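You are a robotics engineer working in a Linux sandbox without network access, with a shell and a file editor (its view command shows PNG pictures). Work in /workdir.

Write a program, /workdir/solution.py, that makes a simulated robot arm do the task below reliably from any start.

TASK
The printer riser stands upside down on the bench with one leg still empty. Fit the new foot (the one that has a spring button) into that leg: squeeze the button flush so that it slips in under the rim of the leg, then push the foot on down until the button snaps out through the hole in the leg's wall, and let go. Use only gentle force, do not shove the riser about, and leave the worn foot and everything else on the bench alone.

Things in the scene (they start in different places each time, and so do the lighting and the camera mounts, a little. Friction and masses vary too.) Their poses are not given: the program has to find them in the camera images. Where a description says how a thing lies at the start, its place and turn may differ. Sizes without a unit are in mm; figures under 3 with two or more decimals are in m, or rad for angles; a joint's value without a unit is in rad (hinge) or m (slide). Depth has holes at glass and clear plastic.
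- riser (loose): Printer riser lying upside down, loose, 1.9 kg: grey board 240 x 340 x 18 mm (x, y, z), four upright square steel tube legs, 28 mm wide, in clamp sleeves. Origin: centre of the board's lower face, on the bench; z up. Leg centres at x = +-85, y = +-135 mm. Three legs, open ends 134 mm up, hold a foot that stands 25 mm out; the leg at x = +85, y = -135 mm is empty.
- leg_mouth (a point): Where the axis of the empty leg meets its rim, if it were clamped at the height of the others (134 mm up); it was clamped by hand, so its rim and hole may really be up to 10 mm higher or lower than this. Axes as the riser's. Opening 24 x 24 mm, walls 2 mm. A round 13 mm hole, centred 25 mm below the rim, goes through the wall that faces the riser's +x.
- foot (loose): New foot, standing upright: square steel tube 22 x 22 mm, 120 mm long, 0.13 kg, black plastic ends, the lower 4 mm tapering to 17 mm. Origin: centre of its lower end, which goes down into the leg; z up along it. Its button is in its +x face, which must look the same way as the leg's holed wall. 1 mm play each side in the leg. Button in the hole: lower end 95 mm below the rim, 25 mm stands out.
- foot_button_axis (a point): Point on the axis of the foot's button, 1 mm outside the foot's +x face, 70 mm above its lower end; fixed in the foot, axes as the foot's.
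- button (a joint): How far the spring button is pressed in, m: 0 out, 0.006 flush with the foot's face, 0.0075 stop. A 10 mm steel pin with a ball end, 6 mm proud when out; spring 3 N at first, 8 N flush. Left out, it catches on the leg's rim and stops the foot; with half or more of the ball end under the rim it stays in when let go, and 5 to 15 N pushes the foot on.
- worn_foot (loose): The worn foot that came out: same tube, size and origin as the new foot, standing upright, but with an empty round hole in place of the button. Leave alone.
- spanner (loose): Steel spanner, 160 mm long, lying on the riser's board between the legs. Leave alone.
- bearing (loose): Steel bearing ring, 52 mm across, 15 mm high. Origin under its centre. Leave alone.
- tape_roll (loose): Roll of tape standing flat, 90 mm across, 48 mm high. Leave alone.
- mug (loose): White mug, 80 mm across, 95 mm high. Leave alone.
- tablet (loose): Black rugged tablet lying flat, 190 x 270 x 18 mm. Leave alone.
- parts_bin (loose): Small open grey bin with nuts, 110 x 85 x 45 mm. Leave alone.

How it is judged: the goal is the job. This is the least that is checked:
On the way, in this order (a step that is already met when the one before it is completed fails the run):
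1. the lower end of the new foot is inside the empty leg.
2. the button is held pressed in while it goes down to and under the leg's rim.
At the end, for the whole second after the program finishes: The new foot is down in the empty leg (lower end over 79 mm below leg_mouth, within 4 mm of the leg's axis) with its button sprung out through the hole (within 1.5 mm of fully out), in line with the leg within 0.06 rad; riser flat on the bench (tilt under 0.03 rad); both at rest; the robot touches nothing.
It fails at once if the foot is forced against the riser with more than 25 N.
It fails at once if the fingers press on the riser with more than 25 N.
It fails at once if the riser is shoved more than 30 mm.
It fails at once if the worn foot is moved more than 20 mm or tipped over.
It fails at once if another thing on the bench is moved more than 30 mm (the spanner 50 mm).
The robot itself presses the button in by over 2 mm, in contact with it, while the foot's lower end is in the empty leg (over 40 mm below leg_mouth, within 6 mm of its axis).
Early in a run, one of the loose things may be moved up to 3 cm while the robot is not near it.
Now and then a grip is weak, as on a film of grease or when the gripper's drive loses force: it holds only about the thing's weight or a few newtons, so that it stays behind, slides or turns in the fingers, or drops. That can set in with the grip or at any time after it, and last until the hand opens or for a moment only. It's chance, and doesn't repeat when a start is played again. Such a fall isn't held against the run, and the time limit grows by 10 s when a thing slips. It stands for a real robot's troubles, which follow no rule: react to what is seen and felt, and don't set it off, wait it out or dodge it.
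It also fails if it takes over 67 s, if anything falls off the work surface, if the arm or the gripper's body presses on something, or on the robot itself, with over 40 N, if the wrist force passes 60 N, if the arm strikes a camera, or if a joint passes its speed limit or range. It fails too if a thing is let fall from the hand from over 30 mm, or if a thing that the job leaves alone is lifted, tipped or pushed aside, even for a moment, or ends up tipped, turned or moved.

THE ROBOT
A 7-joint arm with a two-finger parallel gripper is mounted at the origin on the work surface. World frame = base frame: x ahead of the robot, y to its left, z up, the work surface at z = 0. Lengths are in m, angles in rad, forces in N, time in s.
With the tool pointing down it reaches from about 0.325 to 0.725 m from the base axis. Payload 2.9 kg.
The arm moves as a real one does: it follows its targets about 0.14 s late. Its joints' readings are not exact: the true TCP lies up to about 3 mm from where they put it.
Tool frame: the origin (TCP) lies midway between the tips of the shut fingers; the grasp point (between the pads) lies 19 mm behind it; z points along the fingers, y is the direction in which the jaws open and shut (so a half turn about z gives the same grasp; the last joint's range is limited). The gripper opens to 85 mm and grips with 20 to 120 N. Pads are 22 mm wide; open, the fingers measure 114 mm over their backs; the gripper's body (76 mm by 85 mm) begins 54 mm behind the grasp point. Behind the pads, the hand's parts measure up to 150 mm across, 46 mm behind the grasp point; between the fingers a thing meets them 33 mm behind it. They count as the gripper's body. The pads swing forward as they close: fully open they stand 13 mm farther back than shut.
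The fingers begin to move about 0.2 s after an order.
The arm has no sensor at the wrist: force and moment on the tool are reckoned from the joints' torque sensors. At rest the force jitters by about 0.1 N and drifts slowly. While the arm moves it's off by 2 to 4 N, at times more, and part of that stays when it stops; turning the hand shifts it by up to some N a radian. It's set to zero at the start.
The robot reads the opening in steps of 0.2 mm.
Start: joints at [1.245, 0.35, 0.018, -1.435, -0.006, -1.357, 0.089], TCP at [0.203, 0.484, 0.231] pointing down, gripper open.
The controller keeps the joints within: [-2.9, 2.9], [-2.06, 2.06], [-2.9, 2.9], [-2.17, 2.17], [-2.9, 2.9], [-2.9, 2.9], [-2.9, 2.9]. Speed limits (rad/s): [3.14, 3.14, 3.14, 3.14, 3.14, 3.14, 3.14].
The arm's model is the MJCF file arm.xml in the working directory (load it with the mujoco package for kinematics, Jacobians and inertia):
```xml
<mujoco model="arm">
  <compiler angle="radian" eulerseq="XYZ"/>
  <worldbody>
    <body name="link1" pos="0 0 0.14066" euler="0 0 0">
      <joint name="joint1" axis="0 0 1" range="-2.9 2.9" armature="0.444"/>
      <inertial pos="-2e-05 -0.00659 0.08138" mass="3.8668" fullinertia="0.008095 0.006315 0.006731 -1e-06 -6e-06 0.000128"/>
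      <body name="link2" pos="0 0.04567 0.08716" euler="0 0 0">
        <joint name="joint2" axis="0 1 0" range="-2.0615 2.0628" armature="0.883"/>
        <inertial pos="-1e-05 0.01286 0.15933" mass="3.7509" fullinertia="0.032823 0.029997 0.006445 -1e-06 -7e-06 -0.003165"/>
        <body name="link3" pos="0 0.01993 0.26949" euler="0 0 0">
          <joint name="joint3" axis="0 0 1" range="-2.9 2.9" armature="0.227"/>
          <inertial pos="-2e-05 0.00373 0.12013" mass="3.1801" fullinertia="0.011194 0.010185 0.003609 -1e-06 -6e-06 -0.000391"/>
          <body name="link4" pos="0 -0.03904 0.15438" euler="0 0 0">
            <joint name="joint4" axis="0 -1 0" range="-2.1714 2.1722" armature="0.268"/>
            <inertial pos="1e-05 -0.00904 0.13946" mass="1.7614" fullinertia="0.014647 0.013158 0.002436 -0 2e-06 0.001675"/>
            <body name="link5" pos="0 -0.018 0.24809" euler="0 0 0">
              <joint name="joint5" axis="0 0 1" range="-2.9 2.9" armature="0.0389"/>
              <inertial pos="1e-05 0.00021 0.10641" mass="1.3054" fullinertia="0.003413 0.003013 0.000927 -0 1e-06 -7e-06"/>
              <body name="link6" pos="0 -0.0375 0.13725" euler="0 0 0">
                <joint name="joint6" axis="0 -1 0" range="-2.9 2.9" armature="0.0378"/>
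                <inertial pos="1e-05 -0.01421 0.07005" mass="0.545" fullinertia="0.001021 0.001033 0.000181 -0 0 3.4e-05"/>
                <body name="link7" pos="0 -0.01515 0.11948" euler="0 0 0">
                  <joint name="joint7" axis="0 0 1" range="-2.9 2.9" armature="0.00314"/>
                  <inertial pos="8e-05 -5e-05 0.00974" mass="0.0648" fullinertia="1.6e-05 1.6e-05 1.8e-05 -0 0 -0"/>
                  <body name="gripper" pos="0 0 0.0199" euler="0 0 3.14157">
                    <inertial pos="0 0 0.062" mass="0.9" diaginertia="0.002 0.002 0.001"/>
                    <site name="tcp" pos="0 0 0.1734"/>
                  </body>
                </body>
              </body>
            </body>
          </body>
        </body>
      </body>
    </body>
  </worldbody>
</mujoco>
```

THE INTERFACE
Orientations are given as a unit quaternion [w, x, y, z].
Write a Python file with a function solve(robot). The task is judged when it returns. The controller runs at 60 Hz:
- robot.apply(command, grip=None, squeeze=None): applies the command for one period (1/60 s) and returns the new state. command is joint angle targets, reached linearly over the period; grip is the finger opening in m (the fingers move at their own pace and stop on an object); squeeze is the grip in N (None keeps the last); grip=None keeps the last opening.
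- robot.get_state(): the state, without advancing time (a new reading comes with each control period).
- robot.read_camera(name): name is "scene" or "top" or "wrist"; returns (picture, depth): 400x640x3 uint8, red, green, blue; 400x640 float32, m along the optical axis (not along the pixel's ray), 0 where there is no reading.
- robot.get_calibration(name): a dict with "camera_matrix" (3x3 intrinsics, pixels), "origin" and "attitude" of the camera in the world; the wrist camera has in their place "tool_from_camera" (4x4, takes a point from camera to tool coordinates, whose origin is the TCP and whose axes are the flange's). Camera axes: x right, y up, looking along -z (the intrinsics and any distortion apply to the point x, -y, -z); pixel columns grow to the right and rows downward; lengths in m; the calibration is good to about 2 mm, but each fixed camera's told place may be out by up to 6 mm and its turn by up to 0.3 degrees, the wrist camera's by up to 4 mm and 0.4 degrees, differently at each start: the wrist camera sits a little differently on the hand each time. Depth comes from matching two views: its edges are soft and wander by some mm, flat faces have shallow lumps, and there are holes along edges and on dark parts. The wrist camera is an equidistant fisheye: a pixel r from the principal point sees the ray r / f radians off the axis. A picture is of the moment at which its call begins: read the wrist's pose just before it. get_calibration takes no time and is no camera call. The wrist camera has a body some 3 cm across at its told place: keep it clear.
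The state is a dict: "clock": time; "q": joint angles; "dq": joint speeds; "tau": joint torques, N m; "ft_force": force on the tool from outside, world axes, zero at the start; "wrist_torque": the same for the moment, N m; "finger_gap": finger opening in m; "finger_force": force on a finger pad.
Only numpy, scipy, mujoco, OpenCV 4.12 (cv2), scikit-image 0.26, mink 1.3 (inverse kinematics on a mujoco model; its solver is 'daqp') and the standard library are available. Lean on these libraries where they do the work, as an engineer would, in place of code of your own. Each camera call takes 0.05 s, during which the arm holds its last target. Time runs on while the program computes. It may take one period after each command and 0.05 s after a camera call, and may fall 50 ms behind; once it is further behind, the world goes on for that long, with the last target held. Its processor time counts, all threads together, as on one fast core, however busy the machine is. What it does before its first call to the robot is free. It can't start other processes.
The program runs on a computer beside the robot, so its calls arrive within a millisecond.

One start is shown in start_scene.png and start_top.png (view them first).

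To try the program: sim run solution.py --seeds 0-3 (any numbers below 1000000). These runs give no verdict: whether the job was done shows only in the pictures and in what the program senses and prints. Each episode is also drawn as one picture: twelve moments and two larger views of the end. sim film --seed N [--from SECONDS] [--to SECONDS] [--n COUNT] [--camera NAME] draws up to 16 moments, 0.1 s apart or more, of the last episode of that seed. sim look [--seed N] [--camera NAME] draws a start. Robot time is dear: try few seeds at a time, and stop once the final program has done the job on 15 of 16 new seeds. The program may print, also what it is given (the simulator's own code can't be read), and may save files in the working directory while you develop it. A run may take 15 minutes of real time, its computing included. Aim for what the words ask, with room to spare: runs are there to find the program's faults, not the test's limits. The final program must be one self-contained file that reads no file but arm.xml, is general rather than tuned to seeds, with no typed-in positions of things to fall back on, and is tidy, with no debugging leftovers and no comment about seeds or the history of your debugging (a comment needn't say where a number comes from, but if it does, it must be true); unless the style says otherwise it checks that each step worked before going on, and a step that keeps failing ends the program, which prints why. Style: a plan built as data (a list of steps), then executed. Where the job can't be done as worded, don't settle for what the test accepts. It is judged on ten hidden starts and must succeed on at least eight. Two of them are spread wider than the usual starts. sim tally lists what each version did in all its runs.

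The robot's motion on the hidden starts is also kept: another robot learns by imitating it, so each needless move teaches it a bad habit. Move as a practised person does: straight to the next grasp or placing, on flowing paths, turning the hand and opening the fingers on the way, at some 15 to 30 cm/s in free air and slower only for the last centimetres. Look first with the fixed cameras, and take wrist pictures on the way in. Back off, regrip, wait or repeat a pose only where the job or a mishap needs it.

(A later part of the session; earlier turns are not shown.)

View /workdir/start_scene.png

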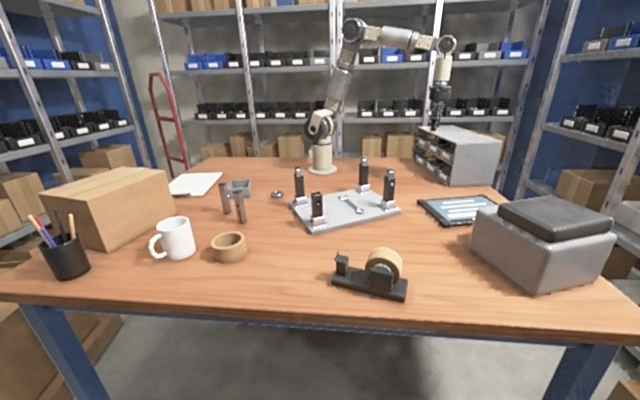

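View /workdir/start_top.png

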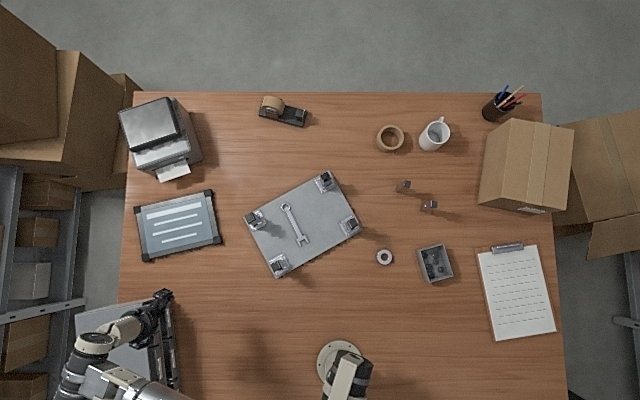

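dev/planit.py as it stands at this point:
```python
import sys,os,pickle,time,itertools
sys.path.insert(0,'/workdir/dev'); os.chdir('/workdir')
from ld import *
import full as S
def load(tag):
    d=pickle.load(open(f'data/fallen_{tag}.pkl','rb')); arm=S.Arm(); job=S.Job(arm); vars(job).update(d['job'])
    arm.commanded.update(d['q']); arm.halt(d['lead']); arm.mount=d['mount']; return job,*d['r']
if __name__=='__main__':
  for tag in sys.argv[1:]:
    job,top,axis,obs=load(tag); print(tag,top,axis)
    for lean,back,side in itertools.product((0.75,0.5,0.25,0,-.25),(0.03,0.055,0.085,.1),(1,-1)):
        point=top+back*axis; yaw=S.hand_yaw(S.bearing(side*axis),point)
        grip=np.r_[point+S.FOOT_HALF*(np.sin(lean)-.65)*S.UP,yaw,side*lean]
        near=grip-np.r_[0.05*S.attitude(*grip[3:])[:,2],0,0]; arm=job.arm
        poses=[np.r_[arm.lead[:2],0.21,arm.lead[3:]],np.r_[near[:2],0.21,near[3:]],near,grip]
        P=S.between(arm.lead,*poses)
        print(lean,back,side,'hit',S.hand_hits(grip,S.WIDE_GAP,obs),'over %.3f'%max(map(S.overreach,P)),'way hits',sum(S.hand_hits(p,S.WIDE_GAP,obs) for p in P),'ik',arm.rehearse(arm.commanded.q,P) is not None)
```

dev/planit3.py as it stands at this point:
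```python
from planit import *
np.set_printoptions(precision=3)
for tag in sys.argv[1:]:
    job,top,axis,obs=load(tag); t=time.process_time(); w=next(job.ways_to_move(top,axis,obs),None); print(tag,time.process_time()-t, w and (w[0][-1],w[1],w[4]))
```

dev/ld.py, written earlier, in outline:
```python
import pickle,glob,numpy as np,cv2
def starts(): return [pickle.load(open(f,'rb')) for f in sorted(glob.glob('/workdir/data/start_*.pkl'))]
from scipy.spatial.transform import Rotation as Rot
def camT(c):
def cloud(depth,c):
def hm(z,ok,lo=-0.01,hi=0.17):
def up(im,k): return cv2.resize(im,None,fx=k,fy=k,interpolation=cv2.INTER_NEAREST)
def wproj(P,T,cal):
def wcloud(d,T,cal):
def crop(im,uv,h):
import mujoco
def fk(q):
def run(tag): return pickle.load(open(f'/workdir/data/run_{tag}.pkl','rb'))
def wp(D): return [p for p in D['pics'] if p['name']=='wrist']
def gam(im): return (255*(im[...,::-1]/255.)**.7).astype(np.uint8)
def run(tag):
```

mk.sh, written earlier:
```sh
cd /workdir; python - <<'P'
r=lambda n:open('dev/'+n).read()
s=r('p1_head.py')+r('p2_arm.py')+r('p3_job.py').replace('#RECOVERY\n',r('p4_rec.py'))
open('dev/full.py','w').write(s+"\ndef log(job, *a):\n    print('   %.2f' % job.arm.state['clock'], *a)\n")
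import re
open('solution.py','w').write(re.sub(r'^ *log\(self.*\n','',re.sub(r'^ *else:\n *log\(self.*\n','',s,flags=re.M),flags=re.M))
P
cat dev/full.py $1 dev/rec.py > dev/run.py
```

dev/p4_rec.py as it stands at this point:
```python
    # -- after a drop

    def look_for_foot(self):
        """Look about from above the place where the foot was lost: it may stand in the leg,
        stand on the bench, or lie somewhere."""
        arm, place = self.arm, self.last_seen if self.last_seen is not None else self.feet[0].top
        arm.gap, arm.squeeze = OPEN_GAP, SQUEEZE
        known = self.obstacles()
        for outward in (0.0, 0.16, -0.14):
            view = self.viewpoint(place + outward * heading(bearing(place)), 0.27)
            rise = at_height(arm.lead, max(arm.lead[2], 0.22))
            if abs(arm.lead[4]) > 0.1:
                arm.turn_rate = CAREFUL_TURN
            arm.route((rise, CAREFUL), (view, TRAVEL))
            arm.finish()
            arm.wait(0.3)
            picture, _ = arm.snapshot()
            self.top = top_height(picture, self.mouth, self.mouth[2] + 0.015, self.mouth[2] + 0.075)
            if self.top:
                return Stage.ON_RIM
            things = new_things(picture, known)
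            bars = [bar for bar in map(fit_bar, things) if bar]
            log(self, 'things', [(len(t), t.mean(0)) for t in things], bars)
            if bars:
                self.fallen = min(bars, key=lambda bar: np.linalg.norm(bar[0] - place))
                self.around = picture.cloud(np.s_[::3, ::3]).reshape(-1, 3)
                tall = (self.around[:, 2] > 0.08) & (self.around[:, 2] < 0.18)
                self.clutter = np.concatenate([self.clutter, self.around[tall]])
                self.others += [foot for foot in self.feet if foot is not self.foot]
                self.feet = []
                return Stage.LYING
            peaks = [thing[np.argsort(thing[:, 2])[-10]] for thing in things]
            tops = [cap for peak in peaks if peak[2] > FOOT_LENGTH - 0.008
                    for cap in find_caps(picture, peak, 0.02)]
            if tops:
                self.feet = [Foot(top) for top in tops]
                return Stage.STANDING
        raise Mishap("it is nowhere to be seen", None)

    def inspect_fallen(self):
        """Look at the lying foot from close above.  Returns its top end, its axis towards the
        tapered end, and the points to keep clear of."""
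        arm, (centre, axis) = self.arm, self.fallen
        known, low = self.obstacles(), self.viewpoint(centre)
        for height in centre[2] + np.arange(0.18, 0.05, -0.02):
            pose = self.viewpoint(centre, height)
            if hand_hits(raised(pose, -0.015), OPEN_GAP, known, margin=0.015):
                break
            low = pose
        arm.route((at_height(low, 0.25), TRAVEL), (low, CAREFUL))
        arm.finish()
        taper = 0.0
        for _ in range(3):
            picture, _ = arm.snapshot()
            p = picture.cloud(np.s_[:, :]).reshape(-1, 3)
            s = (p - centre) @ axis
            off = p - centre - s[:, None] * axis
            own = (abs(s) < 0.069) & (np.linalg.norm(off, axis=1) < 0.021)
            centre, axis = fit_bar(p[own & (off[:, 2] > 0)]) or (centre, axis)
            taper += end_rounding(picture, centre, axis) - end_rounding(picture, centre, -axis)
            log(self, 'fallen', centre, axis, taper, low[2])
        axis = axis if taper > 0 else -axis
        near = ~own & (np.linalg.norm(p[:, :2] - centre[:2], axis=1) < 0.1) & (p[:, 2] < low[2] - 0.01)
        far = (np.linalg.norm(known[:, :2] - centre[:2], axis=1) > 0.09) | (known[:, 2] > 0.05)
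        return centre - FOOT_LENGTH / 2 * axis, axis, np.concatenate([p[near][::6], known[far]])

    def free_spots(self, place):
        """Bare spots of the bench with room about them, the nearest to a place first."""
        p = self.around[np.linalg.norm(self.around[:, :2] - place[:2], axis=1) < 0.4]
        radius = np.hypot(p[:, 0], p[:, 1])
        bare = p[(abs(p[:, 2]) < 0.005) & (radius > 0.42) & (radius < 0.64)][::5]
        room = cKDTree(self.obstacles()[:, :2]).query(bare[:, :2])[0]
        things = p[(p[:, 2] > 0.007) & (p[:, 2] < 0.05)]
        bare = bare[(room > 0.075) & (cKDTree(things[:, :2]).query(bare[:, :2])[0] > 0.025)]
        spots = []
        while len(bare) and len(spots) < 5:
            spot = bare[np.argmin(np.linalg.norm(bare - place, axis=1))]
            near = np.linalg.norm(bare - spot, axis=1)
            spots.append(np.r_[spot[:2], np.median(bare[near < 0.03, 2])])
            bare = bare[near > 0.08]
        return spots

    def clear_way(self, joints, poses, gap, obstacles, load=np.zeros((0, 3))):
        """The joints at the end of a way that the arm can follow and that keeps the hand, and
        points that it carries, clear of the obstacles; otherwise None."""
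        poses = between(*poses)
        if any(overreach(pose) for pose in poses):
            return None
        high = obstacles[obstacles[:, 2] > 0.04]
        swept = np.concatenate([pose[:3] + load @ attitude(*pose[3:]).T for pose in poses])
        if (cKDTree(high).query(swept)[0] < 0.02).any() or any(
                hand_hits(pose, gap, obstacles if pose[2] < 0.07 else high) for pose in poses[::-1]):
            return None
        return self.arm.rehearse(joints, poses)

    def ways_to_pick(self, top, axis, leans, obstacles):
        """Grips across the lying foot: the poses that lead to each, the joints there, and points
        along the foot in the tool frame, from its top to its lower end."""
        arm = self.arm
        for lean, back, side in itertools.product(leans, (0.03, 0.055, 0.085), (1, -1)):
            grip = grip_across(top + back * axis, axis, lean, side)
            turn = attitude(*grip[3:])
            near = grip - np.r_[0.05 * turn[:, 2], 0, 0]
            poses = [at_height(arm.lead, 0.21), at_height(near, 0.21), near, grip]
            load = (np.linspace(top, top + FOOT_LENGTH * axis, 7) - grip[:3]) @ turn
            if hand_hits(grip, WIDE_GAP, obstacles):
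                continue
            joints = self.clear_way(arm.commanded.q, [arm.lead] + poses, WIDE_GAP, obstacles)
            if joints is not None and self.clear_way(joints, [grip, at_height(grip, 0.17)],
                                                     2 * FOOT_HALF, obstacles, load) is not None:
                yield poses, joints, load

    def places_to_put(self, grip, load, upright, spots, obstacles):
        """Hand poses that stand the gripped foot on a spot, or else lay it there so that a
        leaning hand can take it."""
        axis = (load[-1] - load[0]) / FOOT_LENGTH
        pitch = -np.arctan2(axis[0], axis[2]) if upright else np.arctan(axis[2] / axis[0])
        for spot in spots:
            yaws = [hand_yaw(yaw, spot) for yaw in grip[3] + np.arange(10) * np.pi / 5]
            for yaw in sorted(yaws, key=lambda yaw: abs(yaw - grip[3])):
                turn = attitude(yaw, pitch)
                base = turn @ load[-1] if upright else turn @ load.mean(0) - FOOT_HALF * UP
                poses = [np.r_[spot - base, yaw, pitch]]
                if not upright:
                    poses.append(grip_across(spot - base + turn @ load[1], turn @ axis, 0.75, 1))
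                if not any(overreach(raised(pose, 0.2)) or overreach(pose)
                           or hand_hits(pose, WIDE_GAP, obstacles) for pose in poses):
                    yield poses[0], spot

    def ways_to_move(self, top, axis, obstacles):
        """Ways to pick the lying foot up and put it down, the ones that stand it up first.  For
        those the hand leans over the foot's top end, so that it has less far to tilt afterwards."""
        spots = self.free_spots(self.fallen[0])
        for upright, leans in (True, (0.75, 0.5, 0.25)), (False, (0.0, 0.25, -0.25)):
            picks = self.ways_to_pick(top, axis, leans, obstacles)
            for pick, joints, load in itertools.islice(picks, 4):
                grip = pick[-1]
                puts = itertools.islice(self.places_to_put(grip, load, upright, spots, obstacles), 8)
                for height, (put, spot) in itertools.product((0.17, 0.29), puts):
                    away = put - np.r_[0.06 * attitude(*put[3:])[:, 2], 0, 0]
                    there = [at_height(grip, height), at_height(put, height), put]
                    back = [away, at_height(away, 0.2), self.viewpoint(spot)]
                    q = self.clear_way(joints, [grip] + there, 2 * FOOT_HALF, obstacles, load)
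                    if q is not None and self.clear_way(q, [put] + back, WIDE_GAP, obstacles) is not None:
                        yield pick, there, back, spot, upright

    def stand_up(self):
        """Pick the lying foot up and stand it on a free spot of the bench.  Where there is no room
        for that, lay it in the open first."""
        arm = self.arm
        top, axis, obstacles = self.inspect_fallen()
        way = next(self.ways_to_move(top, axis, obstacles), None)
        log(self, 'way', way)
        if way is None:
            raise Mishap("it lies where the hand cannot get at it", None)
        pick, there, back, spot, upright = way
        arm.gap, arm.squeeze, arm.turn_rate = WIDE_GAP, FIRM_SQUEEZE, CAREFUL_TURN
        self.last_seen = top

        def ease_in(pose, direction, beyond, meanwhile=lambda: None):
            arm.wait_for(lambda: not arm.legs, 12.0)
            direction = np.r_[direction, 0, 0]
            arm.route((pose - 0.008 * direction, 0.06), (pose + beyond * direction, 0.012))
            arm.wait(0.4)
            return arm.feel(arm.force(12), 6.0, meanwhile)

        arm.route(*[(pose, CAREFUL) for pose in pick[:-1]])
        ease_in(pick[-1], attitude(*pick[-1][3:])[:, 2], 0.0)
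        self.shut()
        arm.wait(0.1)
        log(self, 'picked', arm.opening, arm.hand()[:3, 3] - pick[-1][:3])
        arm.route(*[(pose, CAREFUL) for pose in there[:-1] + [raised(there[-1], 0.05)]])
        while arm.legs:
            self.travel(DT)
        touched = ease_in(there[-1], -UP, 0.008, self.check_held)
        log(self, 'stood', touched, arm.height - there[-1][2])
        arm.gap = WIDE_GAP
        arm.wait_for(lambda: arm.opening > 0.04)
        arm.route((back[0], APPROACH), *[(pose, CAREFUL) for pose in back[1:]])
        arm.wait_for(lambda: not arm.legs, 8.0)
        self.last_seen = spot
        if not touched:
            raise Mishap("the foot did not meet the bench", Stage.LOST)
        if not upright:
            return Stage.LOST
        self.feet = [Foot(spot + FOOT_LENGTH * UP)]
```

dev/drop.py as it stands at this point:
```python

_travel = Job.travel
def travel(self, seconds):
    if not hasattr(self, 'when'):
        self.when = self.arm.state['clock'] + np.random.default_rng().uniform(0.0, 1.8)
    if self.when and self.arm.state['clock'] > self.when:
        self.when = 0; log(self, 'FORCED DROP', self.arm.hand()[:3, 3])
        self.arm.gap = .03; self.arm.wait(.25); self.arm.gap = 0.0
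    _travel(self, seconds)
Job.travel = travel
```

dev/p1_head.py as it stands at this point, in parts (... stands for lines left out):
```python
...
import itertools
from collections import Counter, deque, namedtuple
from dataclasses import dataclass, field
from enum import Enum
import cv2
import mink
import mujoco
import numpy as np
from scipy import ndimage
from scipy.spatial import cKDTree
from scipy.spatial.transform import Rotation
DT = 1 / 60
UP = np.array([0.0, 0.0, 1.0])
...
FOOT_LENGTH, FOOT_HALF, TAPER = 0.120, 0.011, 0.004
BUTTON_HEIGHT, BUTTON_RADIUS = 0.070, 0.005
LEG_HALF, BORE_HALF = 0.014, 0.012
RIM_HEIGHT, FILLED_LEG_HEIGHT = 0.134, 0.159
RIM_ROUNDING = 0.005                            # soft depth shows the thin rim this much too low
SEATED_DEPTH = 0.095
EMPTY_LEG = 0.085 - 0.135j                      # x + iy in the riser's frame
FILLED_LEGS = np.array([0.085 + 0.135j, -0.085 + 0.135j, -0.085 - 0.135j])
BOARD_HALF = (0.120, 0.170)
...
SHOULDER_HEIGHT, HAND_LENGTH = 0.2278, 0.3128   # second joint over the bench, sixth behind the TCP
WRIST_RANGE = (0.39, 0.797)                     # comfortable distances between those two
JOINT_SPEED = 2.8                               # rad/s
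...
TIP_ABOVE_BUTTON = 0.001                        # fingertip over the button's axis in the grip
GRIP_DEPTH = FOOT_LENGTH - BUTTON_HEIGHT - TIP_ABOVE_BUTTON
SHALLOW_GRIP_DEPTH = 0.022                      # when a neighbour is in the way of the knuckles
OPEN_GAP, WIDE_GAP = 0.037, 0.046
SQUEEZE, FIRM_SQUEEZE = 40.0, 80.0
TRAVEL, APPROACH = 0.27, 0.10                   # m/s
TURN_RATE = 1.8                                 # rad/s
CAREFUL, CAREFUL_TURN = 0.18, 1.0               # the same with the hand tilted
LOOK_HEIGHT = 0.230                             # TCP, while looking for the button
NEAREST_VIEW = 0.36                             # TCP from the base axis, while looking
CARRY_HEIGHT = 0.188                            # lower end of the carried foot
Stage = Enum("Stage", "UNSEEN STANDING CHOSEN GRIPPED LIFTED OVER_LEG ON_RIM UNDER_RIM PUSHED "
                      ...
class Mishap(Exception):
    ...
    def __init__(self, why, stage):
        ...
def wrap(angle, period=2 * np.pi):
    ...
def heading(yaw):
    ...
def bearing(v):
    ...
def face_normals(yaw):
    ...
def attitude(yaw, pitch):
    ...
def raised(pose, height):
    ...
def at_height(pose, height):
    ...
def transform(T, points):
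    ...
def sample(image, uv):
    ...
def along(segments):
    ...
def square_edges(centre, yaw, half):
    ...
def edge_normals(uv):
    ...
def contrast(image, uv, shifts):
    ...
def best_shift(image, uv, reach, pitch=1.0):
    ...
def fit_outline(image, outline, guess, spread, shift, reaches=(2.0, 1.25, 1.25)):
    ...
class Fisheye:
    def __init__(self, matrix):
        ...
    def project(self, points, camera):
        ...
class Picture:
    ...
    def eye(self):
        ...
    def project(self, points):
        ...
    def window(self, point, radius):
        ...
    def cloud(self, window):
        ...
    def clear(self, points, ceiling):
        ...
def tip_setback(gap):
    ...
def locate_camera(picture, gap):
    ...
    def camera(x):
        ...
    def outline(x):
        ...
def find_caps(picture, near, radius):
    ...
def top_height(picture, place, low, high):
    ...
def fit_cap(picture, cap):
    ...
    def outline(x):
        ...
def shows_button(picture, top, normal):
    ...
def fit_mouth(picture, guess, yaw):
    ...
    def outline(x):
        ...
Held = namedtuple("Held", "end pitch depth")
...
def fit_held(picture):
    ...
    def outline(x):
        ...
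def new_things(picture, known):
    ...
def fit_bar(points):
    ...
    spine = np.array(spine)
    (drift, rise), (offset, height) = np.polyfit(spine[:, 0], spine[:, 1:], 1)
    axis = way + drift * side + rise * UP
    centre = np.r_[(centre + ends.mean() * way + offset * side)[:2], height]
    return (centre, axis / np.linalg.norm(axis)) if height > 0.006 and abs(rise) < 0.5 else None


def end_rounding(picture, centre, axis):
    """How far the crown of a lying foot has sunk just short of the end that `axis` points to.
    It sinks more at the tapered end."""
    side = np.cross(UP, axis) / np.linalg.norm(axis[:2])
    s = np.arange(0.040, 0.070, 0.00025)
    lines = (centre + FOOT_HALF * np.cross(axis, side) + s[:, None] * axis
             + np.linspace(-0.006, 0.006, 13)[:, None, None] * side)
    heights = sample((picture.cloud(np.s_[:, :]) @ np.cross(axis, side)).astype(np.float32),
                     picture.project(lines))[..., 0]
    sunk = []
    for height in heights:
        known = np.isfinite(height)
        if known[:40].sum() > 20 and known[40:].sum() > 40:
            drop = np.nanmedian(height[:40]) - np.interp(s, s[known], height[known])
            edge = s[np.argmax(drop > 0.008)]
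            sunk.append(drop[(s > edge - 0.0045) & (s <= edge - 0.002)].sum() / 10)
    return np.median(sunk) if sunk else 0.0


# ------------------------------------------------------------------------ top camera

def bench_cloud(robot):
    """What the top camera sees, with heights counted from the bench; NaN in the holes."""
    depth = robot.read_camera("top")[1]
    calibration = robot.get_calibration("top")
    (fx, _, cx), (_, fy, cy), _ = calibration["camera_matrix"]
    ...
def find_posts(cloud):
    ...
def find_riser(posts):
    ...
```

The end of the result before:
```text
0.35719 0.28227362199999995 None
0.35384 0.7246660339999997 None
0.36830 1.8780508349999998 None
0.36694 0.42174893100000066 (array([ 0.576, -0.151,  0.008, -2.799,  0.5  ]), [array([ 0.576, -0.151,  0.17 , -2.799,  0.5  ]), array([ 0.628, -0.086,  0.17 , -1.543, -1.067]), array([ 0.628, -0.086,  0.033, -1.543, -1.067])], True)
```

```bash
cd /workdir/dev; cat > planit4.py <<'E'
from planit import *
np.set_printoptions(precision=3)
for tag in sys.argv[1:]:
    job,top,axis,obs=load(tag); print(tag,top,axis,job.mouth); spots=job.free_spots(job.fallen[0])
    high=obs[obs[:,2]>.04]; line=np.linspace(top,top+.12*axis,7); d=np.linalg.norm(high[:,None,:2]-line[:,:2],axis=-1); print('nearest high',d.min(),high[d.min(1).argmin()])
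    for up_,leans in (True,(.75,.5,.25)),(False,(0,.25,-.25)):
        for pick,q,ld_ in job.ways_to_pick(top,axis,leans,obs):
            print(up_,pick[-1],len(list(job.places_to_put(pick[-1],ld_,up_,spots,obs))))
E
python planit4.py 0.35719 0.35384 0.36830
```

```text
0.35719 [ 0.303 -0.039  0.011] [ 0.997  0.081 -0.005] [0.425 0.054 0.137]
nearest high 0.0172450404672975 [ 0.338 -0.052  0.054]
0.35384 [0.428 0.119 0.029] [ 0.527 -0.85  -0.006] [0.401 0.121 0.134]
nearest high 0.0014469008094859543 [0.429 0.118 0.054]
0.36830 [ 0.575 -0.107  0.011] [-0.816 -0.578 -0.002] [0.478 0.338 0.134]
nearest high 0.01926313321353146 [ 0.458 -0.173  0.12 ]
```

```bash
cd /workdir && python - <<'E'
def sub(f,a,b):
    s=open(f).read(); assert s.count(a)==1,(f,a,s.count(a)); open(f,'w').write(s.replace(a,b))
r='dev/p4_rec.py'
sub(r,'''            joints = self.clear_way(arm.commanded.q, [arm.lead] + poses, WIDE_GAP, obstacles)
            if joints is not None and self.clear_way(joints, [grip, at_height(grip, 0.17)],
                                                     2 * FOOT_HALF, obstacles, load) is not None:
                yield poses, joints, load
''','''            way = [arm.lead] + poses + [at_height(grip, 0.17)]
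            joints = self.clear_way(arm.commanded.q, way, WIDE_GAP, obstacles)
            if joints is not None:
                yield poses, joints, load
''')
sub(r,'''        """Grips across the lying foot: the poses that lead to each, the joints there, and points
        along the foot in the tool frame, from its top to its lower end."""''','''        """Grips across the lying foot: the poses that lead to each, the joints once it is lifted,
        and points along the foot in the tool frame, from its top to its lower end."""''')
sub(r,'''                    q = self.clear_way(joints, [grip] + there, 2 * FOOT_HALF, obstacles, load)
''','''                    q = self.clear_way(joints, [at_height(grip, 0.17)] + there, 2 * FOOT_HALF,
                                       obstacles, load)
''')
E
sh dev/mk.sh dev/drop.py; cd dev; python planit4.py 0.35719 0.35384 0.36830; OMP_NUM_THREADS=1 OPENBLAS_NUM_THREADS=1 python planit3.py 0.35719 0.35384 0.36830 0.36694
```

```text
0.35719 [ 0.303 -0.039  0.011] [ 0.997  0.081 -0.005] [0.425 0.054 0.137]
nearest high 0.0172450404672975 [ 0.338 -0.052  0.054]
False [ 0.388 -0.032  0.003  0.081  0.   ] 11
0.35384 [0.428 0.119 0.029] [ 0.527 -0.85  -0.006] [0.401 0.121 0.134]
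nearest high 0.0014469008094859543 [0.429 0.118 0.054]
True [ 0.473  0.046  0.024 -1.016  0.25 ] 0
False [ 0.473  0.046  0.021 -1.016  0.   ] 13
False [ 0.473  0.046  0.024 -1.016  0.25 ] 16
False [ 0.457  0.072  0.024 -1.016 -0.25 ] 9
False [0.457 0.072 0.024 2.126 0.25 ] 12
False [ 0.473  0.046  0.024 -1.016 -0.25 ] 7
False [0.473 0.046 0.024 2.126 0.25 ] 9
0.36830 [ 0.575 -0.107  0.011] [-0.816 -0.578 -0.002] [0.478 0.338 0.134]
nearest high 0.01926313321353146 [ 0.458 -0.173  0.12 ]
True [ 0.551 -0.124  0.011 -2.525  0.75 ] 25
True [ 0.551 -0.124  0.011  0.617 -0.75 ] 27
True [ 0.53  -0.139  0.011 -2.525  0.75 ] 23
True [ 0.53  -0.139  0.011  0.617 -0.75 ] 25
True [ 0.506 -0.156  0.011 -2.525  0.75 ] 25
True [ 0.506 -0.156  0.011  0.617 -0.75 ] 25
True [ 0.551 -0.124  0.009 -2.525  0.5  ] 16
True [ 0.551 -0.124  0.009  0.617 -0.5  ] 16
True [ 0.53  -0.139  0.009 -2.525  0.5  ] 16
True [ 0.53  -0.139  0.009  0.617 -0.5  ] 16
True [ 0.506 -0.156  0.009 -2.525  0.5  ] 9
True [ 0.506 -0.156  0.009  0.617 -0.5  ] 10
True [ 0.551 -0.124  0.006 -2.525  0.25 ] 9
True [ 0.551 -0.124  0.006  0.617 -0.25 ] 9
True [ 0.53  -0.139  0.006 -2.525  0.25 ] 0
True [ 0.53  -0.139  0.006  0.617 -0.25 ] 8
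True [ 0.506 -0.156  0.006  0.617 -0.25 ] 0
False [ 0.551 -0.124  0.003  0.617  0.   ] 15
False [ 0.53  -0.139  0.003  0.617  0.   ] 15
False [ 0.551 -0.124  0.006 -2.525  0.25 ] 16
False [ 0.551 -0.124  0.006  0.617 -0.25 ] 16
False [ 0.53  -0.139  0.006 -2.525  0.25 ] 15
False [ 0.53  -0.139  0.006  0.617 -0.25 ] 15
False [ 0.506 -0.156  0.006  0.617 -0.25 ] 15
False [ 0.551 -0.124  0.006  0.617  0.25 ] 13
0.35719 0.38000518000000016 (array([ 0.388, -0.032,  0.003,  0.081,  0.   ]), [array([ 0.388, -0.032,  0.17 ,  0.081,  0.   ]), array([ 0.52 , -0.136,  0.17 ,  0.71 ,  0.005]), array([ 0.52 , -0.136,  0.003,  0.71 ,  0.005])], False)
0.35384 0.5175045899999999 (array([ 0.473,  0.046,  0.021, -1.016,  0.   ]), [array([ 0.473,  0.046,  0.17 , -1.016,  0.   ]), array([ 0.452,  0.235,  0.17 , -0.387,  0.006]), array([ 0.452,  0.235,  0.005, -0.387,  0.006])], False)
0.36830 0.3084120509999999 (array([ 0.551, -0.124,  0.011, -2.525,  0.75 ]), [array([ 0.551, -0.124,  0.17 , -2.525,  0.75 ]), array([ 0.549, -0.172,  0.17 , -2.525, -0.819]), array([ 0.549, -0.172,  0.09 , -2.525, -0.819])], True)
0.36694 0.435041381 (array([ 0.576, -0.151,  0.008, -2.799,  0.5  ]), [array([ 0.576, -0.151,  0.17 , -2.799,  0.5  ]), array([ 0.628, -0.086,  0.17 , -1.543, -1.067]), array([ 0.628, -0.086,  0.033, -1.543, -1.067])], True)
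```

```bash
cd /workdir && python - <<'E'
def sub(f,a,b):
    s=open(f).read(); assert s.count(a)==1,(f,a,s.count(a)); open(f,'w').write(s.replace(a,b))
r='dev/p4_rec.py'
sub(r,'''        known = self.obstacles()
        for outward''','''        self.feet = []
        known = self.obstacles()
        for outward''')
sub(r,'''                self.others += [foot for foot in self.feet if foot is not self.foot]
                self.feet = []
''','')
E
sed -i 's/uniform(0.0, 1.8)/uniform(0.5, 1.8)/' dev/drop.py
sh dev/mk.sh dev/drop.py; sim run dev/run.py --seeds 16,25,26,27 2>&1 | grep -v -e drawn -e ' mouth ' | cut -c1-300
```

```text
seed 16: ran (12.32 s)
  peaks (forces smoothed over 0.04 s; joint_speed as a share of its limit): {'wrist_N': 8.77, 'joint_speed': 0.59}
  printed:
    tag 0.35719
       0.07 [0.4194 0.0485 0.134 ] -2.1580039016640957 [array([ 0.5243, -0.3397,  0.12  ]), array([ 0.4196, -0.077 ,  0.12  ])]
       2.00 found [(array([ 0.5243, -0.3397,  0.12  ]), None, array([0., 0., 0., 0.])), (array([ 0.418 , -0.0926,  0.1188]), 1.1373909714055102, array([ 2., -3.,  0.,  0.]))]
       4.13 gripped 0.021581999999999997 True 0.04899999999999999 [-0.0002 -0.0009  0.0006]
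       6.33 FORCED DROP [ 0.4093 -0.009   0.2551]
       6.90 no held fit 0.021581999999999997
    At 7.0 s, could not carry it to the leg: the foot slipped out of the fingers.
       9.10 things [(62, array([ 0.523 , -0.3296,  0.0282])), (362, array([ 0.3636, -0.06  ,  0.0206])), (53, array([ 0.3866, -0.2198,  0.0389])), (42, array([ 0.3338, -0.3087,  0.0392]))] [(array([ 0.3623, -0.0617,  0.0108]), array([-0.4336, -0.901 , -0.0084]))]
       10.83 fallen [ 0.3628 -0.0625  0.0103] [-0.444  -0.896   0.0021] -6.0284323990345045e-05 0.07078598128142624
       10.90 fallen [ 0.3628 -0.0623  0.0104] [-0.4483 -0.8939  0.0039] -0.00036803055554628377 0.07078598128142624
       10.97 fallen [ 0.363  -0.0621  0.0103] [-0.4512 -0.8924  0.0015] -0.0006550414487719536 0.07078598128142624
       10.97 way None
    At 11.0 s, could not stand the foot up: it lies where the hand cannot get at it.
    Gave up: could not stand the foot up: it lies where the hand cannot get at it.
seed 25: ran (50.18 s, 0.12 s of it while the program computed)
  peaks (forces smoothed over 0.04 s; joint_speed as a share of its limit): {'wrist_N': 5.31, 'joint_speed': 0.67}
  printed:
    tag 0.35384
       0.07 [0.4015 0.1188 0.134 ] -2.8882730821386304 [array([ 0.6204, -0.267 ,  0.12  ]), array([ 0.4576, -0.2952,  0.12  ])]
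       3.45 found [(array([ 0.6271, -0.2695,  0.1197]), 0.9184180113785189, array([-1., -2.,  2.,  0.])), (array([ 0.4632, -0.2926,  0.1192]), 0.30949175913653637, array([-6., -4.,  0., -1.]))]
       5.67 gripped 0.021581999999999997 True 0.04899999999999999 [ 0.0003 -0.0004  0.0007]
       7.23 FORCED DROP [ 0.5914 -0.1777  0.2571]
       7.80 no held fit 0.021581999999999997
    At 7.9 s, could not carry it to the leg: the foot slipped out of the fingers.
       9.23 things [(374, array([0.4934, 0.0693, 0.0392])), (77, array([ 0.4598, -0.2865,  0.0296])), (73, array([ 0.3911, -0.3194,  0.0334]))] [(array([0.4914, 0.0718, 0.029 ]), array([-0.7102,  0.7039,  0.0116]))]
       10.50 fallen [0.4908 0.0715 0.0284] [-0.6987  0.7154  0.0052] -0.0006124678999185561 0.1690039884788606
       10.57 fallen [0.4904 0.0717 0.0285] [-0.7024  0.7118  0.008 ] -0.0003087557852268218 0.1690039884788606
       10.63 fallen [0.4907 0.0713 0.0285] [-0.7018  0.7124  0.0073] 7.513910531998114e-07 0.1690039884788606
       10.63 way ([array([0.4208, 0.0614, 0.21  , 0.145 , 0.    ]), array([0.4971, 0.0648, 0.21  , 2.3487, 0.75  ]), array([0.4971, 0.0648, 0.0656, 2.3487, 0.75  ]), array([0.4732, 0.0891, 0.029 , 2.3487, 0.75  ])], [array([0.4732, 0.0891, 0.17  , 2.3487, 0.75  ]), array([ 0.4643,  0.2449,  0.17  , 
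       16.47 picked 0.019998 [0.0001 0.     0.0002]
       21.32 stood True -0.0009456408388869644
       24.47 found [(array([0.4644, 0.2472, 0.1192]), 0.15167367237089063, array([-1.,  2.,  0.,  0.]))]
       26.50 gripped 0.021581999999999997 False 0.04899999999999999 [-0.0001  0.0005  0.0002]
    At 27.3 s, could not grip the foot on its button: the fingers did not close on the foot and its button.
       28.20 another view [0.4046 0.3075 0.1195] [(array([0.4646, 0.2475, 0.1195]), 0.1573582872351748, array([-4.,  0.,  0., -1.]))]
       29.07 found [(array([0.4633, 0.2486, 0.119 ]), 0.14400389699432042, array([-4.,  2., -1., -3.]))]
       31.27 gripped 0.021581999999999997 False 0.04899999999999999 [0.0001 0.     0.0002]
    At 32.1 s, could not grip the foot on its button: the fingers did not close on the foot and its button.
       32.97 another view [0.4044 0.3092 0.1195] [(array([0.4644, 0.2492, 0.1195]), 0.16846347601907358, array([-4.,  0.,  0., -1.]))]
       33.83 found [(array([0.4631, 0.2503, 0.119 ]), 0.16013170779775138, array([-4.,  2., -1., -3.]))]
       36.03 gripped 0.021581999999999997 False 0.04899999999999999 [ 0.0002 -0.0002  0.0002]
    At 36.9 s, could not grip the foot on its button: the fingers did not close on the foot and its button.
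       37.73 another view [0.3741 0.2809 0.1194] [(array([0.4641, 0.2509, 0.1194]), 0.1754709149271983, array([-4.,  0.,  0., -1.]))]
       38.60 another view [0.4024 0.3116 0.1187] [(array([0.4624, 0.2516, 0.1187]), 0.15782411887810083, array([-4.,  0., -2., -1.]))]
       39.03 another view [0.3724 0.3418 0.1185] [(array([0.4624, 0.2518, 0.1185]), 0.17119858940332738, array([-4.,  0., -4., -1.]))]
       39.47 another view [0.3425 0.3122 0.1186] [(array([0.4625, 0.2522, 0.1186]), 0.15114322313018508, array([-4.,  0., -6., -1.]))]
       39.90 another view [0.342  0.3722 0.1183] [(array([0.462 , 0.2522, 0.1183]), 0.15565557508946498, array([-4., -1., -8., -1.]))]
       40.55 another view [0.4319 0.192  0.118 ] [(array([0.4619, 0.252 , 0.118 ]), 0.1580990943867045, array([ -4.,  -4., -11.,  -1.]))]
       41.63 found [(array([0.463 , 0.251 , 0.1192]), 0.17378257088664567, array([ -4.,  -7., -16.,   1.]))]
    At 41.9 s, could not grip the foot on its button: the foot is not as it was seen.
       42.63 another view [0.5544 0.2224 0.1194] [(array([0.4644, 0.2524, 0.1194]), 0.17883450216034108, array([ -6.,  -7., -19.,  -2.]))]
       43.28 another view [0.5252 0.1917 0.1196] [(array([0.4652, 0.2517, 0.1196]), 0.18716501633378574, array([ -9.,  -5., -19.,  -3.]))]
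       43.72 another view [0.4953 0.1613 0.1195] [(array([0.4653, 0.2513, 0.1195]), 0.18615995257312573, array([-11.,  -5., -19.,  -5.]))]
       44.15 another view [0.4648 0.3108 0.1197] [(array([0.4648, 0.2508, 0.1197]), 0.17452764547757477, array([-13.,  -5., -19.,  -7.]))]
       45.23 another view [0.4936 0.3424 0.1192] [(array([0.4636, 0.2524, 0.1192]), 0.1700409410115457, array([-13.,  -3., -19.,  -9.]))]
       45.67 found [(array([0.4637, 0.2527, 0.1188]), 0.17160315113147045, array([-14.,   1., -19.,  -9.]))]
       47.68 gripped 0.021581999999999997 False 0.04899999999999999 [0.0001 0.     0.0002]
    At 48.5 s, could not grip the foot on its button: the fingers did not close on the foot and its button.
    Gave up: could not grip the foot on its button: the fingers did not close on the foot and its button.
seed 26: ran (38.32 s, 0.1 s of it while the program computed)
  peaks (forces smoothed over 0.04 s; joint_speed as a share of its limit): {'wrist_N': 7.52, 'joint_speed': 0.4}
  printed:
    tag 0.38281
       0.17 [0.6157 0.2428 0.134 ] 1.449908778384471 [array([ 0.5055, -0.3352,  0.12  ]), array([ 0.4465, -0.1506,  0.12  ])]
       1.95 found [(array([ 0.5055, -0.3352,  0.12  ]), None, array([0., 0., 0., 0.])), (array([ 0.454 , -0.1576,  0.1166]), 0.5033691646317857, array([-1.,  2.,  0.,  0.]))]
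       4.47 gripped 0.021581999999999997 True 0.04899999999999999 [ 0.0004 -0.0002  0.0006]
       6.98 FORCED DROP [0.5976 0.1738 0.2571]
       7.35 SLID Held(end=array([-0.0032, -0.0012,  0.0934]), pitch=0.006894514546305125, depth=0.02659800958788744) 0.0 0.26240125988228047
       7.47 no held fit 0.030095999999999998
       7.58 no held fit 0.016631999999999997
       7.58 (0.05, (0, 0.037)) Held(end=array([-0.0032, -0.0012,  0.0934]), pitch=0.006894514546305125, depth=0.02659800958788744)
    At 7.7 s, could not lower it into the leg: the foot slipped out of the fingers.
       8.70 things [(131, array([0.6155, 0.2082, 0.1321])), (67, array([0.6134, 0.0827, 0.045 ]))] []
       9.20 another view [0.675  0.2704 0.1366] [(array([0.615 , 0.2104, 0.1366]), -0.1045716747773837, array([0., 0., 0., 0.]))]
       9.63 another view [0.555  0.2704 0.1366] [(array([0.615 , 0.2104, 0.1366]), -0.1045716747773837, array([0., 0., 0., 0.]))]
       10.50 another view [0.5204 0.2987 0.1362] [(array([0.6104, 0.2087, 0.1362]), -0.06939988047145206, array([0., 0., 0., 0.]))]
       10.93 another view [0.5497 0.3289 0.136 ] [(array([0.6097, 0.2089, 0.136 ]), -0.048593559302034, array([0., 0., 0., 0.]))]
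       11.37 another view [0.4915 0.3294 0.1357] [(array([0.6115, 0.2094, 0.1357]), -0.0421816091542475, array([0., 0., 0., 0.]))]
       12.02 another view [0.6687 0.1487 0.1356] [(array([0.6087, 0.2087, 0.1356]), -0.0597243873792208, array([0., 0., 0., 0.]))]
       13.53 another view [0.7044 0.1165 0.1371] [(array([0.6144, 0.2065, 0.1371]), -0.053231889880662506, array([-1.,  0.,  0.,  0.]))]
    At 13.7 s, could not find the button: no standing foot shows a button.
       14.90 things [(132, array([0.6121, 0.2081, 0.1316])), (72, array([0.6129, 0.0835, 0.0491]))] []
       15.40 another view [0.672  0.2682 0.1366] [(array([0.612 , 0.2082, 0.1366]), -0.048049816444303645, array([0., 0., 0., 0.]))]
       15.83 another view [0.552  0.2682 0.1366] [(array([0.612 , 0.2082, 0.1366]), -0.048049816444303645, array([0., 0., 0., 0.]))]
       16.70 another view [0.5196 0.2988 0.1362] [(array([0.6096, 0.2088, 0.1362]), -0.06337811207299052, array([0., 0., 0., 0.]))]
       17.13 another view [0.5496 0.329  0.1359] [(array([0.6096, 0.209 , 0.1359]), -0.04999870178181978, array([0., 0., 0., 0.]))]
       17.57 another view [0.4914 0.3296 0.1357] [(array([0.6114, 0.2096, 0.1357]), -0.04583566395426922, array([0., 0., 0., 0.]))]
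       18.22 another view [0.6709 0.1487 0.1359] [(array([0.6109, 0.2087, 0.1359]), -0.05628455452310491, array([0., 0., 0., 0.]))]
       19.73 another view [0.7044 0.1163 0.1369] [(array([0.6144, 0.2063, 0.1369]), -0.08096188952784714, array([-1.,  0.,  0.,  0.]))]
    At 19.9 s, could not find the button: no standing foot shows a button.
       21.10 things [(143, array([0.6126, 0.2077, 0.1298])), (64, array([0.6133, 0.0836, 0.0473]))] []
       21.60 another view [0.672  0.2683 0.1366] [(array([0.612 , 0.2083, 0.1366]), -0.04807885826707716, array([0., 0., 0., 0.]))]
       22.03 another view [0.5536 0.2683 0.137 ] [(array([0.6136, 0.2083, 0.137 ]), -0.04829135636148376, array([-1.,  0.,  0.,  0.]))]
       22.90 another view [0.5197 0.2987 0.1362] [(array([0.6097, 0.2087, 0.1362]), -0.05140088302877601, array([-1.,  0.,  0.,  0.]))]
       23.55 another view [0.4902 0.3288 0.1356] [(array([0.6102, 0.2088, 0.1356]), -0.05160279900731803, array([-1.,  0.,  0.,  0.]))]
       23.98 another view [0.5496 0.3296 0.1354] [(array([0.6096, 0.2096, 0.1354]), -0.03253648197382177, array([-1.,  0.,  0.,  0.]))]
       24.63 another view [0.5812 0.2978 0.1359] [(array([0.6112, 0.2078, 0.1359]), -0.058728841903352064, array([-1.,  0.,  0.,  0.]))]
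       25.07 another view [0.6112 0.3274 0.1361] [(array([0.6112, 0.2074, 0.1361]), -0.06682859458886517, array([-1.,  0.,  0.,  0.]))]
    At 25.3 s, could not find the button: no standing foot shows a button.
       26.40 things [(43, array([0.6189, 0.2534, 0.0231])), (134, array([0.6119, 0.2077, 0.1312])), (68, array([0.6128, 0.0838, 0.0472]))] []
       26.90 another view [0.6719 0.2679 0.1365] [(array([0.6119, 0.2079, 0.1365]), -0.037924774302531127, array([0., 0., 0., 0.]))]
       27.33 another view [0.5536 0.2684 0.1368] [(array([0.6136, 0.2084, 0.1368]), -0.03278984432235529, array([-1.,  0.,  0.,  0.]))]
       28.20 another view [0.52   0.2986 0.1361] [(array([0.61  , 0.2086, 0.1361]), -0.055698121196733306, array([-1.,  0.,  0.,  0.]))]
       28.85 another view [0.4902 0.3288 0.1357] [(array([0.6102, 0.2088, 0.1357]), -0.053133688093464825, array([-1.,  0.,  0.,  0.]))]
       29.28 another view [0.5494 0.3297 0.1356] [(array([0.6094, 0.2097, 0.1356]), -0.04569214094649295, array([-1.,  0.,  0.,  0.]))]
       29.93 another view [0.5813 0.2978 0.1359] [(array([0.6113, 0.2078, 0.1359]), -0.04235369890570292, array([-1.,  0.,  0.,  0.]))]
       30.37 another view [0.6105 0.2687 0.1359] [(array([0.6105, 0.2087, 0.1359]), -0.058242594413686365, array([-1.,  0.,  0.,  0.]))]
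    At 30.6 s, could not find the button: no standing foot shows a button.
       31.53 things [(132, array([0.612 , 0.207 , 0.1308])), (68, array([0.6133, 0.0836, 0.0482]))] []
       32.03 another view [0.6719 0.268  0.1364] [(array([0.6119, 0.208 , 0.1364]), -0.030887297463492735, array([0., 0., 0., 0.]))]
       32.47 another view [0.5519 0.268  0.1364] [(array([0.6119, 0.208 , 0.1364]), -0.030887297463492735, array([0., 0., 0., 0.]))]
       33.33 another view [0.5197 0.2986 0.1363] [(array([0.6097, 0.2086, 0.1363]), -0.05393976274318425, array([0., 0., 0., 0.]))]
       33.77 another view [0.5496 0.329  0.136 ] [(array([0.6096, 0.209 , 0.136 ]), -0.04451551283700729, array([0., 0., 0., 0.]))]
       34.20 another view [0.4914 0.3295 0.1358] [(array([0.6114, 0.2095, 0.1358]), -0.039176092658405395, array([0., 0., 0., 0.]))]
       34.85 another view [0.6687 0.1488 0.1355] [(array([0.6087, 0.2088, 0.1355]), -0.06188867626609697, array([0., 0., 0., 0.]))]
       36.37 another view [0.7043 0.1166 0.137 ] [(array([0.6143, 0.2066, 0.137 ]), -0.05419764864739153, array([-1.,  0.,  0.,  0.]))]
    At 36.6 s, could not find the button: no standing foot shows a button.
    Gave up: could not find the button: no standing foot shows a button.
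seed 27: ran (58.4 s, 0.55 s of it while the program computed)
  peaks (forces smoothed over 0.04 s; joint_speed as a share of its limit): {'wrist_N': 9.88, 'joint_speed': 0.53}
  printed:
    tag 0.35722
       0.14 [0.4874 0.3433 0.134 ] -3.003845223658367 [array([ 0.6385, -0.2367,  0.12  ]), array([ 0.5651, -0.1977,  0.12  ])]
       2.48 found [(array([ 0.6444, -0.2555,  0.1204]), -0.026730087952150955, array([ 0.,  2., -1.,  0.])), (array([ 0.5592, -0.1945,  0.12  ]), 0.4618117127883792, array([ 0., -2.,  0.,  0.]))]
       5.09 gripped 0.021581999999999997 True 0.04899999999999999 [ 0.0003 -0.0001  0.0007]
       7.29 FORCED DROP [0.572  0.0227 0.26  ]
       7.86 no held fit 0.021581999999999997
    At 7.9 s, could not carry it to the leg: the foot slipped out of the fingers.
       9.36 things [(358, array([0.3991, 0.2399, 0.0206])), (68, array([ 0.5581, -0.1891,  0.0306]))] [(array([0.3973, 0.2398, 0.011 ]), array([-0.794 , -0.6079, -0.0001]))]
       11.31 fallen [0.3972 0.2407 0.0107] [-0.7904 -0.6126  0.0013] -0.00040664356201887126 0.07102524079563105
       11.38 fallen [0.3971 0.2406 0.0108] [-0.7914 -0.6112  0.001 ] -0.0008271951228380203 0.07102524079563105
       11.44 fallen [0.3969 0.2405 0.0107] [-0.791  -0.6118  0.    ] -0.001235109008848667 0.07102524079563105
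       11.44 way ([array([0.338, 0.204, 0.21 , 0.543, 0.   ]), array([0.3732, 0.2222, 0.21  , 0.6584, 0.    ]), array([0.3732, 0.2222, 0.0535, 0.6584, 0.    ]), array([0.3732, 0.2222, 0.0035, 0.6584, 0.    ])], [array([0.3732, 0.2222, 0.17  , 0.6584, 0.    ]), array([ 0.39  ,  0.2053,  0.17  , -1.22
       15.97 picked 0.020196 [0.0002 0.0001 0.0003]
       21.22 stood True -0.0002642795618227932
       25.45 things [(410, array([0.4002, 0.1768, 0.0209])), (61, array([ 0.5551, -0.1902,  0.0285]))] [(array([0.4001, 0.1772, 0.0113]), array([ 0.3287, -0.9444, -0.0029]))]
       26.95 fallen [0.4005 0.1774 0.0107] [ 0.3376 -0.9413  0.0027] 0.0008965900167822838 0.07125735076972374
       27.02 fallen [0.4004 0.1777 0.0107] [ 0.3377 -0.9412  0.0048] 0.001575213484466076 0.07125735076972374
       27.08 fallen [0.4006 0.1775 0.0107] [ 0.3375 -0.9413  0.0025] 0.002093671262264252 0.07125735076972374
       27.08 way ([array([0.3368, 0.1491, 0.21  , 0.4168, 0.    ]), array([ 0.3975,  0.1861,  0.21  , -1.2266,  0.75  ]), array([ 0.3975,  0.1861,  0.0477, -1.2266,  0.75  ]), array([ 0.409 ,  0.154 ,  0.0111, -1.2266,  0.75  ])], [array([ 0.409 ,  0.154 ,  0.17  , -1.2266,  0.75  ]), array([ 0.3761
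       33.10 picked 0.019998 [0.0001 0.0001 0.0002]
       39.15 stood True 0.0013008279677034287
       42.25 another view [0.407  0.2568 0.1198] [(array([0.377 , 0.3168, 0.1198]), 1.2866413766150393, array([-2.,  0.,  0.,  0.]))]
       43.12 another view [0.3171 0.2857 0.1194] [(array([0.3771, 0.3157, 0.1194]), 1.2804604900980605, array([-4.,  0., -1., -3.]))]
       43.98 found [(array([0.3754, 0.3159, 0.1195]), 1.2823451765625467, array([-4.,  2., -5., -3.]))]
       46.22 gripped 0.021581999999999997 True 0.04899999999999999 [0.0005 0.0001 0.0006]
       48.88 (0.05, (0, -0.037)) Held(end=array([-0.0014,  0.0004,  0.0718]), pitch=0.003241635346189014, depth=0.04819700443385654)
       53.20 touch True tips - seen -0.0013887435863515762 sunk 0.07319173915249502 give [0. 0. 0.]
       53.72 let go True 0.04794037531159581
       56.18 pushed True 0.022573393048435697
       57.05 seat 0.022720793295710667
    The foot is fitted.
4 run
```

```bash
cd /workdir/dev && cat > bars.py <<'E'
import sys,os,pickle
sys.path.insert(0,'/workdir/dev'); os.chdir('/workdir')
from ld import *
import full as S
# tag, time, centre, axis pointing to the true tapered end (None: unknown)
C=[('0.35719',10.9,[0.363,-0.0621,0.0103],[0.4512,0.8924,0]),('0.35384',10.56,[0.4907,0.0713,0.0285],[0.7018,-0.7124,-0.0073]),('0.35722',11.37,[0.3969,0.2405,0.0107],[0.791,0.6118,0]),('0.35722',27.0,[0.4006,0.1775,0.0107],[0.3375,-0.9413,0.0025]),
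('0.36694',9.87,[0.5994,-0.1428,0.0098],[-0.942,-0.3356,-0.0041]),('0.36830',9.1,[0.5262,-0.1415,0.0105],[-0.8159,-0.5782,-0.002])]
def pics(tag,t):
    D=run(tag); lens=S.Fisheye(D['cal']['camera_matrix'])
    return [S.Picture(p['rgb'],p['d'],lens,fk(p['st']['q'])@D['mount']) for p in wp(D) if abs(p['st']['clock']-t+.05)<.13]
if __name__=='__main__':
  rows=[]
  for tag,t,c,a in C:
    P=pics(tag,t); c=np.array(c); a=np.array(a); side=np.cross(S.UP,a); pic=P[0]; print(tag,len(P))
    s,u=np.meshgrid(np.arange(-.075,.075,.00025),np.arange(-.025,.025,.00025)); pts=c+s[...,None]*a+u[...,None]*side+.008*S.UP
    uv=pic.project(pts); rgb=S.sample(pic.rgb,uv); z=np.nanmean([S.sample(p.cloud(np.s_[:,:])[...,2].astype(np.float32),uv)[...,0] for p in P],0)-c[2]
    rows.append(np.hstack([gam(rgb),hm(np.nan_to_num(z),np.isfinite(z),-.012,.018)]))
  cv2.imwrite('pics/a.png',np.vstack(rows))
E
python bars.py 2>&1 | grep -v -i warn
```

View /workdir/pics/a.png

```text
  uv=pic.project(pts); rgb=S.sample(pic.rgb,uv); z=np.nanmean([S.sample(p.cloud(np.s_[:,:])[...,2].astype(np.float32),uv)[...,0] for p in P],0)-c[2]
0.35719 3
0.35384 3
0.35722 3
0.35722 2
0.36694 2
0.36830 3
```

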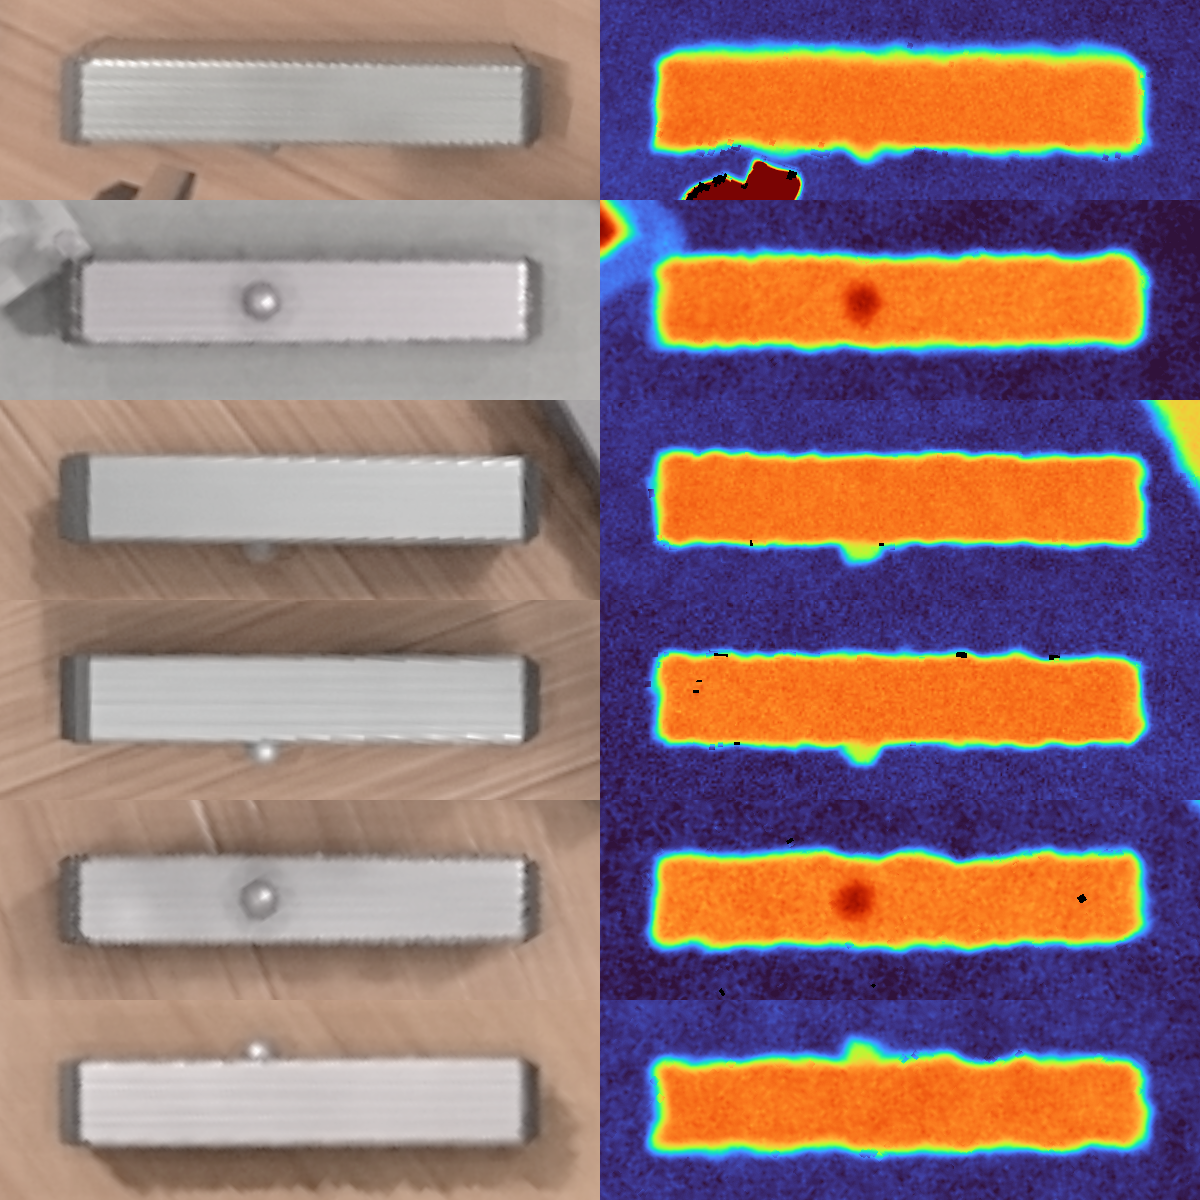

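```bash
cd /workdir && python - <<'E'
s=open('dev/p1_head.py').read()
i=s.index('def end_rounding('); j=s.index('# ------------------------------------------------------------------------ top camera')
s=s[:i]+'''def button_bump(picture, centre, axis):
    """How much of a bump a lying foot has, on top or at its sides, where the button would be
    if `axis` pointed to its lower end."""
    side = np.cross(UP, axis) / np.linalg.norm(axis[:2])
    normal = np.cross(axis, side)
    height = ((picture.cloud(np.s_[:, :]) - centre) @ normal).astype(np.float32)
    places = (FOOT_HALF + 0.003) * np.array([normal, side, -side])[:, None, None]
    patches = (centre + places + np.linspace(-0.001, 0.001, 3)[:, None, None] * side
               - (BUTTON_HEIGHT - FOOT_LENGTH / 2 + np.linspace(-0.003, 0.003, 7))[:, None] * axis)
    seen = sample(height, picture.project(patches))[..., 0]
    return np.nan_to_num(seen, nan=-FOOT_HALF).clip(-FOOT_HALF, 0.02).mean((1, 2)) @ [2, 1, 1]


'''+s[j:]
open('dev/p1_head.py','w').write(s)
E
sh dev/mk.sh; cd dev; cat > bars2.py <<'E'
from bars import *
for tag,t,c,a in C:
    c=np.array(c); a=np.array(a); print(tag,[round(1e3*(S.button_bump(p,c,a)-S.button_bump(p,c,-a)),1) for p in pics(tag,t)])
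E
python bars2.py
```

```text
0.35719 [np.float64(5.1), np.float64(10.0), np.float64(11.0)]
0.35384 [np.float64(4.9), np.float64(8.4), np.float64(8.0)]
0.35722 [np.float64(16.2), np.float64(12.3), np.float64(14.2)]
0.35722 [np.float64(13.7), np.float64(13.4)]
0.36694 [np.float64(11.0), np.float64(8.2)]
0.36830 [np.float64(4.4), np.float64(6.5), np.float64(9.0)]
```

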